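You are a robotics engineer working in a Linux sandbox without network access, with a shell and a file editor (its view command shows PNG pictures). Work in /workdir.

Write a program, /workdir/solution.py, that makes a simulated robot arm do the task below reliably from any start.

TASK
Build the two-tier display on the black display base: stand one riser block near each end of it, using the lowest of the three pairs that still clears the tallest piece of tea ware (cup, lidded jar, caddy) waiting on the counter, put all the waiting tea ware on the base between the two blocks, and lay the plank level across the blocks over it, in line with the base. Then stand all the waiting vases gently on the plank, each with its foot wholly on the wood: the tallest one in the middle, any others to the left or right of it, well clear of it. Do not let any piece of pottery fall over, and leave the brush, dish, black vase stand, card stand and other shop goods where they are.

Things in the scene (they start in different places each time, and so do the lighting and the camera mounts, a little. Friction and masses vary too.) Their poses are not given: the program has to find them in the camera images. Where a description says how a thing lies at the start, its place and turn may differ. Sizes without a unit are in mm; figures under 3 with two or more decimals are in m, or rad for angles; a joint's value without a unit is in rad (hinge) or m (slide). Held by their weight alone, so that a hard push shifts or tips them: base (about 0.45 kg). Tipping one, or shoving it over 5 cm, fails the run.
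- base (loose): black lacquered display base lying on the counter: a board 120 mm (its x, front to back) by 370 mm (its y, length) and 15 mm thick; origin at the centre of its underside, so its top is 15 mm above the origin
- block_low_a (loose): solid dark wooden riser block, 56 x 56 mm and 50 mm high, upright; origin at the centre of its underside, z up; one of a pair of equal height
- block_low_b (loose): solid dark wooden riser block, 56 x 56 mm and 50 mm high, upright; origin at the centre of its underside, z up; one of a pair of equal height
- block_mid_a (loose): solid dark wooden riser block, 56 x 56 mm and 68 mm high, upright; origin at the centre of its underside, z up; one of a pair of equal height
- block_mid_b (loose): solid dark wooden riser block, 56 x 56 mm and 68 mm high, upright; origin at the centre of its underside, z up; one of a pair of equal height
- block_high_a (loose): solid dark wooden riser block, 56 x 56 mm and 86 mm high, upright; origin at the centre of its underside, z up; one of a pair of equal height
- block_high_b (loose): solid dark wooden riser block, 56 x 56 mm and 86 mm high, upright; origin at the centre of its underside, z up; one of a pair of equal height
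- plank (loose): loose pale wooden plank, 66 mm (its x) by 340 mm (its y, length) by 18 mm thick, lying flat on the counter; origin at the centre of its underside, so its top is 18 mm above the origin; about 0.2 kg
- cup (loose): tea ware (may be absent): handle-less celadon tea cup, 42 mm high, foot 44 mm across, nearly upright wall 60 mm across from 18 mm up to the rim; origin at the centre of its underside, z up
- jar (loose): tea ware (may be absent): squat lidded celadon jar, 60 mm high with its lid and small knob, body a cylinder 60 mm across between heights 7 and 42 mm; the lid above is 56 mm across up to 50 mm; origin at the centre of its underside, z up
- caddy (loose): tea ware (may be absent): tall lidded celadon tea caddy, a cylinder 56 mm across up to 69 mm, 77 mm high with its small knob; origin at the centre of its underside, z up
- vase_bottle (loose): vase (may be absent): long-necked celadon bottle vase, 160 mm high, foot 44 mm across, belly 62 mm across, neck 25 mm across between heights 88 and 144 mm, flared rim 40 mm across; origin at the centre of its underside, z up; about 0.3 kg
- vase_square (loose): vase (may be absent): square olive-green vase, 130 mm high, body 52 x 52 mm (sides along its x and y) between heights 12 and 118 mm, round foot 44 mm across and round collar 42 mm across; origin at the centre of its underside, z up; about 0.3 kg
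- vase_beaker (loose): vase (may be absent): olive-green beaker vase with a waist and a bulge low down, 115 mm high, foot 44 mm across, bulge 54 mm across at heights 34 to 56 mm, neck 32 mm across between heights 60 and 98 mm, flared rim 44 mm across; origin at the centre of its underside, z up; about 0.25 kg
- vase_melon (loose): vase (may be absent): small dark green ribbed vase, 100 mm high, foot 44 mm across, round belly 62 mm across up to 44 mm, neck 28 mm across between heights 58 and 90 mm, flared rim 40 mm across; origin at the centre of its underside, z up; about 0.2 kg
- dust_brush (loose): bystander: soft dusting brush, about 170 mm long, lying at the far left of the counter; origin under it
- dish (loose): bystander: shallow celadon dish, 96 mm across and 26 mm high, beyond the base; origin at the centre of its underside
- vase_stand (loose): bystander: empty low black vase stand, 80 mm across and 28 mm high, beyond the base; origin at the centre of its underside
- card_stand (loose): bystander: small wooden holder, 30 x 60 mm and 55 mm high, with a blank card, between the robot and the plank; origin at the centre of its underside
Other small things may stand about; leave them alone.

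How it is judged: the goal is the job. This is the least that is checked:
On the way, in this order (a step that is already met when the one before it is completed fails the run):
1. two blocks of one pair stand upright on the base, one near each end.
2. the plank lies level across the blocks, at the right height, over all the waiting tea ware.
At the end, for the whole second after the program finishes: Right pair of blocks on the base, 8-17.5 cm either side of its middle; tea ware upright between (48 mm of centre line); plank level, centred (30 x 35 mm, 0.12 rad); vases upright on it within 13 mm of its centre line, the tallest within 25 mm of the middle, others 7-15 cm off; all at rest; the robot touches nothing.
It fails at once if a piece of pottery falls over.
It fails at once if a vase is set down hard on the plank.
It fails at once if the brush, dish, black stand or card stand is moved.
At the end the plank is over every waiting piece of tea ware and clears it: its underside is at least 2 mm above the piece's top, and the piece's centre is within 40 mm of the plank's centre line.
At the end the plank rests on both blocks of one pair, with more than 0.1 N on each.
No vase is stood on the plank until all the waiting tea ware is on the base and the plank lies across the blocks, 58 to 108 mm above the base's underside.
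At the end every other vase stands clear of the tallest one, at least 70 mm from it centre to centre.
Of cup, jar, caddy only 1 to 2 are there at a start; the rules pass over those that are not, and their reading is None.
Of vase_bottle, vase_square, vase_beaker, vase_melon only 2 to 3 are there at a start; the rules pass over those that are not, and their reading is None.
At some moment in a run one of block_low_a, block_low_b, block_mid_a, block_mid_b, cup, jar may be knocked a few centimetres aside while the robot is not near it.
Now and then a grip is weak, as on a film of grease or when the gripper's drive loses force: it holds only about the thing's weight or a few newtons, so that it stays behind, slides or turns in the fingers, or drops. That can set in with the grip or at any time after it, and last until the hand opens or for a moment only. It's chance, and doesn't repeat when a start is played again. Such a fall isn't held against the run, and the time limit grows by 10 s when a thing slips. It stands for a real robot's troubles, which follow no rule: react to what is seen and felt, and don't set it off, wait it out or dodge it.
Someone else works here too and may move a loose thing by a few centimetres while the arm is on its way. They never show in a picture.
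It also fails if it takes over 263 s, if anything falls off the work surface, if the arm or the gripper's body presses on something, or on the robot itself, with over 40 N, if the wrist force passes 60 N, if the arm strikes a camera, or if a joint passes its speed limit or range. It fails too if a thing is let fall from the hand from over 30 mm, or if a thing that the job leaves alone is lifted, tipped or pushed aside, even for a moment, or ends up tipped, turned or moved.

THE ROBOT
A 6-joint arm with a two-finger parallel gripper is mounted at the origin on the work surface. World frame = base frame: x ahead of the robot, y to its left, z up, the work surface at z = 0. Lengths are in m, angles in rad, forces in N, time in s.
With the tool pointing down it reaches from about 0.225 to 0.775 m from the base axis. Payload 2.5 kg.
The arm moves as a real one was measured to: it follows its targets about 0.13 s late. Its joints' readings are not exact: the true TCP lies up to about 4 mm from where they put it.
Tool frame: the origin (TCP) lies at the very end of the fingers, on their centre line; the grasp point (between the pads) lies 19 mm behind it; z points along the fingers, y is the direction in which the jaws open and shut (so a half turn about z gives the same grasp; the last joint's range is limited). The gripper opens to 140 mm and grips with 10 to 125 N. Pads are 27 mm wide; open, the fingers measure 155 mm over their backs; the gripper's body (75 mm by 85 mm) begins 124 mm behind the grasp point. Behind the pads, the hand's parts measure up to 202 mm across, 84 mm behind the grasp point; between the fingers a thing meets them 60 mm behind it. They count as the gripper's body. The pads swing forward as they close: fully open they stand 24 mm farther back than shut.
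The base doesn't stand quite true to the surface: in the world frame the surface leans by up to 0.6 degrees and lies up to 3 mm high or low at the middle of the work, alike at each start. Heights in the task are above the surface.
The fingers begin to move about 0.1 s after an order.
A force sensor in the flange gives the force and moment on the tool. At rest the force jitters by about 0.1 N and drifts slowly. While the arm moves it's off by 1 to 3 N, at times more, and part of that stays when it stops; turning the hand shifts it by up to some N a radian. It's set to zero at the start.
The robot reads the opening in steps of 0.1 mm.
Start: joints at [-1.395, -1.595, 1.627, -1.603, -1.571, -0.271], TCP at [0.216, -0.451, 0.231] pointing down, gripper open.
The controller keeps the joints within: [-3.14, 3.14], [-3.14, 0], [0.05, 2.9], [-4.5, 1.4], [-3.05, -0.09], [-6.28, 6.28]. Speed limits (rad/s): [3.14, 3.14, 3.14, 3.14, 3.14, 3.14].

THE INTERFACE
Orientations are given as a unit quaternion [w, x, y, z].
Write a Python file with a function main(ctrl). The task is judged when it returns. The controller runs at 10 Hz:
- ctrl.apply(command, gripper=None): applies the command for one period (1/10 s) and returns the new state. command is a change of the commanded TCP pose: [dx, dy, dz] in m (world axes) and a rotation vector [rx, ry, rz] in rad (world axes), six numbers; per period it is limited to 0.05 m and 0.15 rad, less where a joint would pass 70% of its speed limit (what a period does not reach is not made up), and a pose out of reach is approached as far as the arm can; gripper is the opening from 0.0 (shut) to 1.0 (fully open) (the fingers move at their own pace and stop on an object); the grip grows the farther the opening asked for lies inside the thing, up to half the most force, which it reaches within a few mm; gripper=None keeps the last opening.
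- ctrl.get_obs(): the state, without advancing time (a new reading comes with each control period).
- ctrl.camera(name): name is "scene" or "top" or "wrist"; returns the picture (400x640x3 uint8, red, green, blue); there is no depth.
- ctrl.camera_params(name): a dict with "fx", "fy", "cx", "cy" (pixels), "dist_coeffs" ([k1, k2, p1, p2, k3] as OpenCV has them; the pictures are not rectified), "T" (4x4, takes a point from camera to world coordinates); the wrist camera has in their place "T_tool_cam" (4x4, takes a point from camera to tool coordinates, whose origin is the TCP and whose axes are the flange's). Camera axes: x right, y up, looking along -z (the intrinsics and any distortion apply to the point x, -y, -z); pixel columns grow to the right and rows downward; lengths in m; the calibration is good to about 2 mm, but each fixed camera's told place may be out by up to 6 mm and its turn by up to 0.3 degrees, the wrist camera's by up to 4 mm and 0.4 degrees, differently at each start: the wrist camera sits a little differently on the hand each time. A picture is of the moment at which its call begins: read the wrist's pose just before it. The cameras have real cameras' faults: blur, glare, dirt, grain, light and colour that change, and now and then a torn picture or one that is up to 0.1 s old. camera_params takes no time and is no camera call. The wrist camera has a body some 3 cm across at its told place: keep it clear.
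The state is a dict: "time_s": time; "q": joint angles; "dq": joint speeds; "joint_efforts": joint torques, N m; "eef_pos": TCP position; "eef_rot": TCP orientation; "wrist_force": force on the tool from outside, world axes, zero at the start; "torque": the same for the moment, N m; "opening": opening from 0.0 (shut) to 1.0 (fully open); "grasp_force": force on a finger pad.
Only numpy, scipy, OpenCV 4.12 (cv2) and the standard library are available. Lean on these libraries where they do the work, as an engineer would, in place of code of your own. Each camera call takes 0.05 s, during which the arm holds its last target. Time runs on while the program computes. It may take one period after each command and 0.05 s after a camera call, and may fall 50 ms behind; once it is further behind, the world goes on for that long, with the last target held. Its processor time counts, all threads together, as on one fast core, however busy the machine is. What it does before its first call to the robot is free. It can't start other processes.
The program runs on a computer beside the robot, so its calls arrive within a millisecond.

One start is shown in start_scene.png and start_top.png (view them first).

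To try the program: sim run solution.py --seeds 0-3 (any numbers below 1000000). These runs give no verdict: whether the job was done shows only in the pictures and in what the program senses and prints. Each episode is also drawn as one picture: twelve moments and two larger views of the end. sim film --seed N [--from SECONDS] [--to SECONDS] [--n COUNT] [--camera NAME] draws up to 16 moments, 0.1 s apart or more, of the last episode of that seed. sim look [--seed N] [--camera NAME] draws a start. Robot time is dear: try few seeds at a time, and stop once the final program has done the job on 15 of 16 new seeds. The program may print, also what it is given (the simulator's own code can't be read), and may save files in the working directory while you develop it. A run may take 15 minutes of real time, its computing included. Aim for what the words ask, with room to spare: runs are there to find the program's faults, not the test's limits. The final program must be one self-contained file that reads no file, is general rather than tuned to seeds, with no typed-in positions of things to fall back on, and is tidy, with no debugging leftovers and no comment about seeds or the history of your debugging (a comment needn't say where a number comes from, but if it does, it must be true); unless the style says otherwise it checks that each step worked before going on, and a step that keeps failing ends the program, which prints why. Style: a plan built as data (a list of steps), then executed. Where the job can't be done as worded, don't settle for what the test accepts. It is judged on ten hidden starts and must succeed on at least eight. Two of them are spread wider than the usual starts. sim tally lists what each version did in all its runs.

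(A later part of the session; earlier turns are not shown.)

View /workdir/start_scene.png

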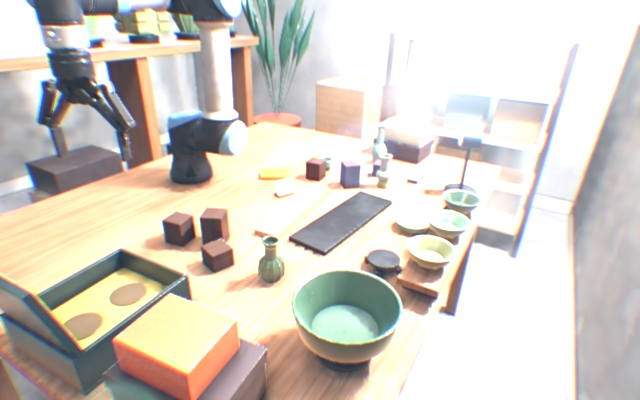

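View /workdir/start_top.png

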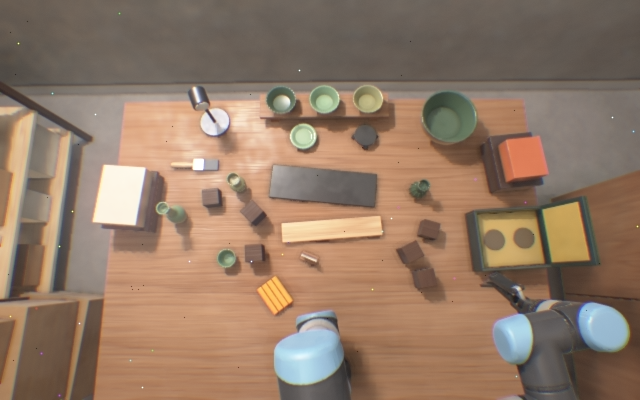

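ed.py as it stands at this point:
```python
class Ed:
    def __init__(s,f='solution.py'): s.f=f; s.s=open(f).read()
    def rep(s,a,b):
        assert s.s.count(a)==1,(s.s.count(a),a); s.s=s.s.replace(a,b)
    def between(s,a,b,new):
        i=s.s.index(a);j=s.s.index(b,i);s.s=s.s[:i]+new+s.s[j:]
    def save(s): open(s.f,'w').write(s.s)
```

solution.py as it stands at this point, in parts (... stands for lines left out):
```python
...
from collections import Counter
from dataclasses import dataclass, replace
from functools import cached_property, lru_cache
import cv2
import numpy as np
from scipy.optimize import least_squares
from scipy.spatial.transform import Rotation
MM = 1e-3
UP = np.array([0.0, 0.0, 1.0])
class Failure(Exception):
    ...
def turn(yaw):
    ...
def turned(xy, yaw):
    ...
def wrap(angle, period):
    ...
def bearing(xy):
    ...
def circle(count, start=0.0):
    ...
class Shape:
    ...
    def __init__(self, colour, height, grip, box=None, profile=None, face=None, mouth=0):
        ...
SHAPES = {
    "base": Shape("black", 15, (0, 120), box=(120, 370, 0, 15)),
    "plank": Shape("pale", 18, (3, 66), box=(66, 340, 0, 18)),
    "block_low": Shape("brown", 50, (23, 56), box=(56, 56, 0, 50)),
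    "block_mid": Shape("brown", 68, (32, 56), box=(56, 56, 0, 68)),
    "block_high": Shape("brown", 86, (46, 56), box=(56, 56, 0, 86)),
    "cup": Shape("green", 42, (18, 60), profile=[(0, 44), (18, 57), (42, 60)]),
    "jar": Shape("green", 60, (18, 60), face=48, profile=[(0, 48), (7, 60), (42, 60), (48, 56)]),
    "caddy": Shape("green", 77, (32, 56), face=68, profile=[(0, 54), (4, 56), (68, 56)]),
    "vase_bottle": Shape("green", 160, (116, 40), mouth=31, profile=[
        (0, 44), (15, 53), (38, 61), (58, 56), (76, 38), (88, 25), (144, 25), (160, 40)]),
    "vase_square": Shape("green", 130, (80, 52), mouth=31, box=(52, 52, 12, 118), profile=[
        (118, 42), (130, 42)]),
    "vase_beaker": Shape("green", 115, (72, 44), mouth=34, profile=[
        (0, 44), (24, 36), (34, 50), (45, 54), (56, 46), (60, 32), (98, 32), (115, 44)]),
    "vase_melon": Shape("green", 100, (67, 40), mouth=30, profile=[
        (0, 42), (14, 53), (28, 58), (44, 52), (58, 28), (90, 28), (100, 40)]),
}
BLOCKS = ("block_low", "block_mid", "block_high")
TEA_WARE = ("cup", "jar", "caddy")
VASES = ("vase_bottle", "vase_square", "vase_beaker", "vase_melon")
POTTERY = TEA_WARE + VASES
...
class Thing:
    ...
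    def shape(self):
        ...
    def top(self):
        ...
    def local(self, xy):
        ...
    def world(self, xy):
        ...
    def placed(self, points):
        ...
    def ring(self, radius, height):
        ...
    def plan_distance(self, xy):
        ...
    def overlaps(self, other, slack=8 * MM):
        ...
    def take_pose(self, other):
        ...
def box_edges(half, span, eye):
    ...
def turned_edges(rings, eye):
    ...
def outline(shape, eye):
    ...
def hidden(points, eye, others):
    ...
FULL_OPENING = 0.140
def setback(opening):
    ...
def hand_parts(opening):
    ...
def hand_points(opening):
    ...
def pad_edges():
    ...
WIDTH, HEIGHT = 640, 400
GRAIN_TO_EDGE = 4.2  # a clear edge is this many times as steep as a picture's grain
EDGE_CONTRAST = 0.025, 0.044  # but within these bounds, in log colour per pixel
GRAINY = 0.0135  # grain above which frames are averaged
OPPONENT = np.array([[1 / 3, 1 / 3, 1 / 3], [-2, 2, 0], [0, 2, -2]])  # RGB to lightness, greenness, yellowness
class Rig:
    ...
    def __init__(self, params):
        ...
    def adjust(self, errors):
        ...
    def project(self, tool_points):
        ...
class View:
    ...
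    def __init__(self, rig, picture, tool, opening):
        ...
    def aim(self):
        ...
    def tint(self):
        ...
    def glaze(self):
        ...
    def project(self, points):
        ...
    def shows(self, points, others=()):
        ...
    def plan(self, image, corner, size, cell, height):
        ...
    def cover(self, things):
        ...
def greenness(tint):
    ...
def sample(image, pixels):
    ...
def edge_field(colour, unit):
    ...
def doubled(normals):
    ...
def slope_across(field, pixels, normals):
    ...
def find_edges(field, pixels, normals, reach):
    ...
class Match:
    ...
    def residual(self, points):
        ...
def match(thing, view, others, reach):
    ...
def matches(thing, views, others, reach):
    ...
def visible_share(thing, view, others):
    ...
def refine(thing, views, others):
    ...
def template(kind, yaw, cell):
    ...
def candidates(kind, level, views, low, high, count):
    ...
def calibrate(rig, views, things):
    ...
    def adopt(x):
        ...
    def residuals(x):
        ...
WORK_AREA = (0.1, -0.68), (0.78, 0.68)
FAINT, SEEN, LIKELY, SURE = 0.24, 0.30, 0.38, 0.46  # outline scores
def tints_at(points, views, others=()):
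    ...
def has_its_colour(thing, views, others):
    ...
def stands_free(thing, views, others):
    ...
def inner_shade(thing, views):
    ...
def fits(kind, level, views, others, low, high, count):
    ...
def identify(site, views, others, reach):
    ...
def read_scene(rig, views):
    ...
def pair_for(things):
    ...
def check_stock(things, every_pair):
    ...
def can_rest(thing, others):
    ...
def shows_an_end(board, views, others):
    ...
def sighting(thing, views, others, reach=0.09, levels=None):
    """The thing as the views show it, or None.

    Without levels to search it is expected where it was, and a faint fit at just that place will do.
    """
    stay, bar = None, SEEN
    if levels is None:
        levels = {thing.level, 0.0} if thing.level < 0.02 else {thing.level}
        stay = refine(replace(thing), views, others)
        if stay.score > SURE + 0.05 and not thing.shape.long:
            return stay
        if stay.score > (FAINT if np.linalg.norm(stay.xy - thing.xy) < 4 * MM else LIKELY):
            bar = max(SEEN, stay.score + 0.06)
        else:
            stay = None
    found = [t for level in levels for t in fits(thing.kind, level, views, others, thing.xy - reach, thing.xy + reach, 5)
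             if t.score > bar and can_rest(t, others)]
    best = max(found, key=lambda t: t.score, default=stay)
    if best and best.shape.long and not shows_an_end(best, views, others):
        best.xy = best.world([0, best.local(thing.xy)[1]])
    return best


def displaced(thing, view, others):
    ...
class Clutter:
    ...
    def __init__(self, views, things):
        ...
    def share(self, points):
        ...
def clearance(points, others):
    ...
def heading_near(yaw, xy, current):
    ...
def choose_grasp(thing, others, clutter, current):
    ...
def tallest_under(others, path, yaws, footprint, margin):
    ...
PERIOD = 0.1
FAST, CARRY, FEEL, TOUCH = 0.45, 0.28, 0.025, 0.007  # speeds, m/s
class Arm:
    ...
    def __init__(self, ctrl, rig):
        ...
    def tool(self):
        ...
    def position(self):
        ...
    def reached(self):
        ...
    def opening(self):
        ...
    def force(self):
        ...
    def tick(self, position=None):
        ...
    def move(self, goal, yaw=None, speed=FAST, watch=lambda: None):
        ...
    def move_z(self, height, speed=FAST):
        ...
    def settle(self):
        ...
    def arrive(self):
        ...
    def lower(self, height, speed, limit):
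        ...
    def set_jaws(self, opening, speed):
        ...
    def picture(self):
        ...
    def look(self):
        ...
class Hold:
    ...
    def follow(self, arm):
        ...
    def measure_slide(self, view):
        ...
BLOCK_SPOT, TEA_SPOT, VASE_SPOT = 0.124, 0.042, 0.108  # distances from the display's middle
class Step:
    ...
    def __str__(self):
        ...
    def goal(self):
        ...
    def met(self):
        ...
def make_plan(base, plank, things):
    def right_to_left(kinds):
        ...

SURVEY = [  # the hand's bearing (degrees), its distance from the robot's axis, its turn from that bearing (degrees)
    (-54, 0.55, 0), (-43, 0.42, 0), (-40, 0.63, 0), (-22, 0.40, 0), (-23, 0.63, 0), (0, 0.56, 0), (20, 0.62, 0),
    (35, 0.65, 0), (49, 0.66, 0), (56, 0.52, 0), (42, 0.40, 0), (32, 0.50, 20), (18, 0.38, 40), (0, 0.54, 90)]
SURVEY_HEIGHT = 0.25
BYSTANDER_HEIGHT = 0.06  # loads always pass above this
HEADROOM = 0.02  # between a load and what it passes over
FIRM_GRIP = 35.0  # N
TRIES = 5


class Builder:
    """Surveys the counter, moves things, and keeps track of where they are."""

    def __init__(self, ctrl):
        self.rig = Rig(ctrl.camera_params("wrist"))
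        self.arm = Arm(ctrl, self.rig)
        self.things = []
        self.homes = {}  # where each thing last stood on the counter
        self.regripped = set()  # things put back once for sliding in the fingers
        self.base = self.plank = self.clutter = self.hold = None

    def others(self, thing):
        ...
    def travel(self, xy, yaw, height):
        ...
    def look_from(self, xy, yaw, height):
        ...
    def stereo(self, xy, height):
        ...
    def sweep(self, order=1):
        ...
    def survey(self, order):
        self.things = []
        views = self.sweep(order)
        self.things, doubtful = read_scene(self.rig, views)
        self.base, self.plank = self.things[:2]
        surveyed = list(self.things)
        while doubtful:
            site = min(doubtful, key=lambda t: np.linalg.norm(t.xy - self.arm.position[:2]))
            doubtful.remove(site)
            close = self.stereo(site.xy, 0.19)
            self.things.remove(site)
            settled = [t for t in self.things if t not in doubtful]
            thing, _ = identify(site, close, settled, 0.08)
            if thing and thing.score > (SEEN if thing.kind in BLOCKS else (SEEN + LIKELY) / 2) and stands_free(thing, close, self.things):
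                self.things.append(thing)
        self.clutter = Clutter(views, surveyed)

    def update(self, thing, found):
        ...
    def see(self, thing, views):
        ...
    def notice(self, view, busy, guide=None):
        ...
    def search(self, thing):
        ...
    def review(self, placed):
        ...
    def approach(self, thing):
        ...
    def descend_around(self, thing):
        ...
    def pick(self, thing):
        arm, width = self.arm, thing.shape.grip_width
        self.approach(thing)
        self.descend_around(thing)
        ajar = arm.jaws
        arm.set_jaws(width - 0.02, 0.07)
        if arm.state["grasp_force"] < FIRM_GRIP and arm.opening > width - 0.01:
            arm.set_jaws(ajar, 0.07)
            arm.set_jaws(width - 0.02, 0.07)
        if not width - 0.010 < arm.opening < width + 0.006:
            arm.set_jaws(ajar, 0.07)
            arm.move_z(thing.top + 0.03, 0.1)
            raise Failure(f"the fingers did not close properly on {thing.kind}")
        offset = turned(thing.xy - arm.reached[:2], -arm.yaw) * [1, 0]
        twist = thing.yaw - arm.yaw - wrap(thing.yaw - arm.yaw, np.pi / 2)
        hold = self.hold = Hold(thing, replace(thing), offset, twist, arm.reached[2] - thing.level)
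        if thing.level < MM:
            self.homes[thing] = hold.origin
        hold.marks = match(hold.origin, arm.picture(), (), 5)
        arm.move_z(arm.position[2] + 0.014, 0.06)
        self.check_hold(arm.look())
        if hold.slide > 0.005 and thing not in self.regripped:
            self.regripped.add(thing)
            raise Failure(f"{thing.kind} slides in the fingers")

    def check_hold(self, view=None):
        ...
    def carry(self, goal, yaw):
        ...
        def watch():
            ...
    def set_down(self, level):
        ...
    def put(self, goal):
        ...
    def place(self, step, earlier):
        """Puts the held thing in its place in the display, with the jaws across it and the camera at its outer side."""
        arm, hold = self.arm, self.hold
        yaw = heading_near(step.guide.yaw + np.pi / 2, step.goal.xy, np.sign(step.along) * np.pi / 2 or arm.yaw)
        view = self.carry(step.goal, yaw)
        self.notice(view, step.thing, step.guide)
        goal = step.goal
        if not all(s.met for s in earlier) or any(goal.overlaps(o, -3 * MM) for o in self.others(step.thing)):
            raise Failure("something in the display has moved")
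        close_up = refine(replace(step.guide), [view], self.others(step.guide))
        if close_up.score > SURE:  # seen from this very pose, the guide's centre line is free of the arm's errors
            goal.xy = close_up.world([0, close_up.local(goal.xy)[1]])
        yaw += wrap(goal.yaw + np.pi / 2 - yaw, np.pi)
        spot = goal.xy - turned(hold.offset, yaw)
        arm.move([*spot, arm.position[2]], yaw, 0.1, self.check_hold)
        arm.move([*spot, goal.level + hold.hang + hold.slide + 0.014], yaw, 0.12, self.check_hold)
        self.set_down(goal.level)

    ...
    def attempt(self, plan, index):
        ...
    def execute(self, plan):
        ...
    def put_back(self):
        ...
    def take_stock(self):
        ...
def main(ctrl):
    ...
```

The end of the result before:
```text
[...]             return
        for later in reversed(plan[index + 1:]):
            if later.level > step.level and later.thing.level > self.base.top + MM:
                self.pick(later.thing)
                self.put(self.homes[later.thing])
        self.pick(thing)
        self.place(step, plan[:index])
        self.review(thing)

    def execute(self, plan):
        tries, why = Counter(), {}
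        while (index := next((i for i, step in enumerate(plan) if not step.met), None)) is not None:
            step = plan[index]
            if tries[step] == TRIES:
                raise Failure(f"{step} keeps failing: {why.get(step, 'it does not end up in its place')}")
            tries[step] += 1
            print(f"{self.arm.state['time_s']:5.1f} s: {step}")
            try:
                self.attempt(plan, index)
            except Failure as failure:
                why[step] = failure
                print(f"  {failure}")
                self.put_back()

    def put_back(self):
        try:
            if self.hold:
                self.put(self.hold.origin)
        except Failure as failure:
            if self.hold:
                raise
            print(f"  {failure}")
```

```bash
cd /workdir && sed -n 1300,1330p solution.py; awk 'length>120{print NR": "length}' solution.py; cat ends.py; sim tally | tail -30; nproc
```

```text
            print(f"  {failure}")

    def take_stock(self):
        """Surveys until the things found add up. Only the first survey has to account for the spare blocks."""
        for attempt, order in enumerate((1, -1, 1)):
            try:
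                self.survey(order)
                return check_stock(self.things, every_pair=attempt == 0)
            except Failure as failure:
                print(f"  {failure}")
        raise Failure("the survey keeps failing")


def main(ctrl):
    cv2.setNumThreads(1)
    builder = Builder(ctrl)
    try:
        builder.take_stock()
        print("found:", ", ".join(thing.kind for thing in builder.things if thing.kind in POTTERY))
        builder.execute(make_plan(builder.base, builder.plank, builder.things))
    except Failure as failure:
        print(f"stopped: {failure}")
    else:
        print("the display is built")
701: 121
1043: 138
import cv2,numpy as np,sys,glob,re
ims=[]
for s in sys.argv[1:]:
    f=max(glob.glob(f'pics/film_*_{s}.png'),key=lambda p:int(p.split('_')[1]));i=cv2.imread(f)
    a=i[675:,150:450].copy();b=cv2.resize(i[490:640,1000:1150],(450,450),interpolation=cv2.INTER_CUBIC)[:,60:390]
    c=np.hstack([a,b]);cv2.putText(c,s,(5,40),0,1,(0,255,255),2);ims.append(c)
n=3 if len(ims)>4 else 2
ims+=[ims[0]*0]*(-len(ims)%n)
cv2.imwrite('m2.png',np.vstack([np.hstack(ims[i:i+n]) for i in range(0,len(ims),n)]))
versions 1-3: 14 runs
version 4, run.py: 1 runs, on seeds 11; peak wrist force 21 N, highest fall 0 mm, largest shift of a thing to be left alone 0 mm
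version 5, run.py: 4 runs, on seeds 1,4,7,10; peak wrist force 60 N, highest fall 38 mm, largest shift of a thing to be left alone 20 mm
version 6, run.py: 3 runs, on seeds 0,2,7; peak wrist force 20 N, highest fall 0 mm, largest shift of a thing to be left alone 0 mm
version 7, run.py: 4 runs, on seeds 0,2-3,5; peak wrist force 23 N, highest fall 0 mm, largest shift of a thing to be left alone 0 mm
version 8, run.py: 4 runs, on seeds 2-3,6,8; peak wrist force 20 N, highest fall 0 mm, largest shift of a thing to be left alone 0 mm
version 9, run.py: 6 runs, on seeds 12-17; peak wrist force 22 N, highest fall 0 mm, largest shift of a thing to be left alone 0 mm
version 10, run.py: 1 runs, on seeds 16; peak wrist force 28 N, highest fall 67 mm, largest shift of a thing to be left alone 0 mm
version 11, run.py: 1 runs, on seeds 6; peak wrist force 4 N, highest fall 46 mm, largest shift of a thing to be left alone 0 mm
version 12, run.py: 1 runs, on seeds 16; peak wrist force 9 N, highest fall 0 mm, largest shift of a thing to be left alone 0 mm
version 13, run.py: 1 runs, on seeds 6; peak wrist force 4 N, highest fall 46 mm, largest shift of a thing to be left alone 0 mm
version 14, run.py: 1 runs, on seeds 16; peak wrist force 24 N, highest fall 19 mm, largest shift of a thing to be left alone 0 mm
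version 15, run.py: 2 runs, on seeds 6,9; peak wrist force 16 N, highest fall 0 mm, largest shift of a thing to be left alone 0 mm
The program as it stands hasn't run.
4
```

```bash
cd /workdir && cat > p.py <<'EOF'
from ed import Ed
e=Ed()
e.rep('''    found = [t for level in levels for t in fits(thing.kind, level, views, others, thing.xy - reach, thing.xy + reach, 5)
''','''    low, high = thing.xy - reach, thing.xy + reach
    found = [t for level in levels for t in fits(thing.kind, level, views, others, low, high, 5)
''')
e.rep('''            if thing and thing.score > (SEEN if thing.kind in BLOCKS else (SEEN + LIKELY) / 2) and stands_free(thing, close, self.things):
''','''            bar = SEEN if site.kind in BLOCKS else (SEEN + LIKELY) / 2
            if thing and thing.score > bar and stands_free(thing, close, self.things):
''')
e.rep("# seen from this very pose, the guide's centre line is free of the arm's errors","# seen from this very pose, most of the arm's own error cancels")
e.rep('''FIRM_GRIP = 35.0  # N
''','''FEEBLE_GRIP, FIRM_GRIP = 12.0, 35.0  # N
''')
e.rep('''        if hold.slide > 0.005 and thing not in self.regripped:
            self.regripped.add(thing)
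            raise Failure(f"{thing.kind} slides in the fingers")
''','''        if (hold.slide > 0.005 or arm.state["grasp_force"] < FEEBLE_GRIP) and thing not in self.regripped:
            self.regripped.add(thing)
            raise Failure(f"{thing.kind} is not held firmly")
''')
e.rep("# things put back once for sliding in the fingers","# things put back once for not being held firmly")
e.save()
EOF
python3 p.py; awk 'length>120{print NR": "length}' solution.py; python3 -m pyflakes solution.py 2>&1 | head; time sim run solution.py --seeds 20-23
```

```text
seed 20: ran (156.17 s, 10.32 s of it while the program computed)
  peaks (forces smoothed over 0.04 s; joint_speed as a share of its limit): {'wrist_N': 21.24, 'joint_speed': 0.55}; upsets: ['block_low_a was moved 26 mm at 1.9 s']
  printed:
    found: caddy, vase_square, jar, vase_melon
     18.1 s: block_high to -124 mm along the base
     41.2 s: block_high to +124 mm along the base
     59.6 s: jar to -42 mm along the base
     78.6 s: caddy to +42 mm along the base
    100.1 s: plank to +0 mm along the base
    116.7 s: vase_square to +0 mm along the plank
    137.2 s: vase_melon to +108 mm along the plank
    the display is built
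seed 21: ran (188.07 s, 11.37 s of it while the program computed)
  peaks (forces smoothed over 0.04 s; joint_speed as a share of its limit): {'wrist_N': 16.85, 'joint_speed': 0.5}; upsets: ['block_low_b knocked at 39.1 s']
  printed:
    found: cup, jar, vase_beaker, vase_square, vase_bottle
     28.9 s: block_mid to -124 mm along the base
     48.5 s: block_mid to +124 mm along the base
     67.0 s: cup to -42 mm along the base
     85.8 s: jar to +42 mm along the base
    105.6 s: plank to +0 mm along the base
    124.6 s: vase_bottle to +0 mm along the plank
    141.8 s: vase_square to -108 mm along the plank
    165.6 s: vase_beaker to +108 mm along the plank
    the display is built
seed 22: ran (171.25 s, 11.9 s of it while the program computed)
  peaks (forces smoothed over 0.04 s; joint_speed as a share of its limit): {'wrist_N': 18.38, 'joint_speed': 0.53}
  printed:
    found: caddy, jar, vase_beaker, vase_melon
     18.1 s: block_high to -124 mm along the base
     41.2 s: block_high to +124 mm along the base
     60.6 s: caddy to -42 mm along the base
     81.0 s: jar to +42 mm along the base
    100.6 s: plank to +0 mm along the base
      plank is not where it was
    111.1 s: plank to +0 mm along the base
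    133.2 s: vase_beaker to +0 mm along the plank
    149.5 s: vase_melon to +108 mm along the plank
    the display is built
seed 23: ran (136.42 s, 9.32 s of it while the program computed)
  peaks (forces smoothed over 0.04 s; joint_speed as a share of its limit): {'wrist_N': 20.7, 'joint_speed': 0.59}; upsets: ['block_low_a was moved 27 mm at 10.9 s', 'block_mid_b knocked at 31.8 s']
  printed:
    found: cup, vase_melon, vase_square
     26.2 s: block_low to -124 mm along the base
     44.6 s: block_low to +124 mm along the base
     64.8 s: cup to +0 mm along the base
     83.3 s: plank to +0 mm along the base
    100.5 s: vase_square to +0 mm along the plank
    116.8 s: vase_melon to +108 mm along the plank
    the display is built
seed 20 drawn, picture: /workdir/pics/film_47_20.png
seed 21 drawn, picture: /workdir/pics/film_47_21.png
seed 22 drawn, picture: /workdir/pics/film_47_22.png
seed 23 drawn, picture: /workdir/pics/film_47_23.png
4 run

real	3m16.595s
user	0m0.027s
sys	0m0.007s
```

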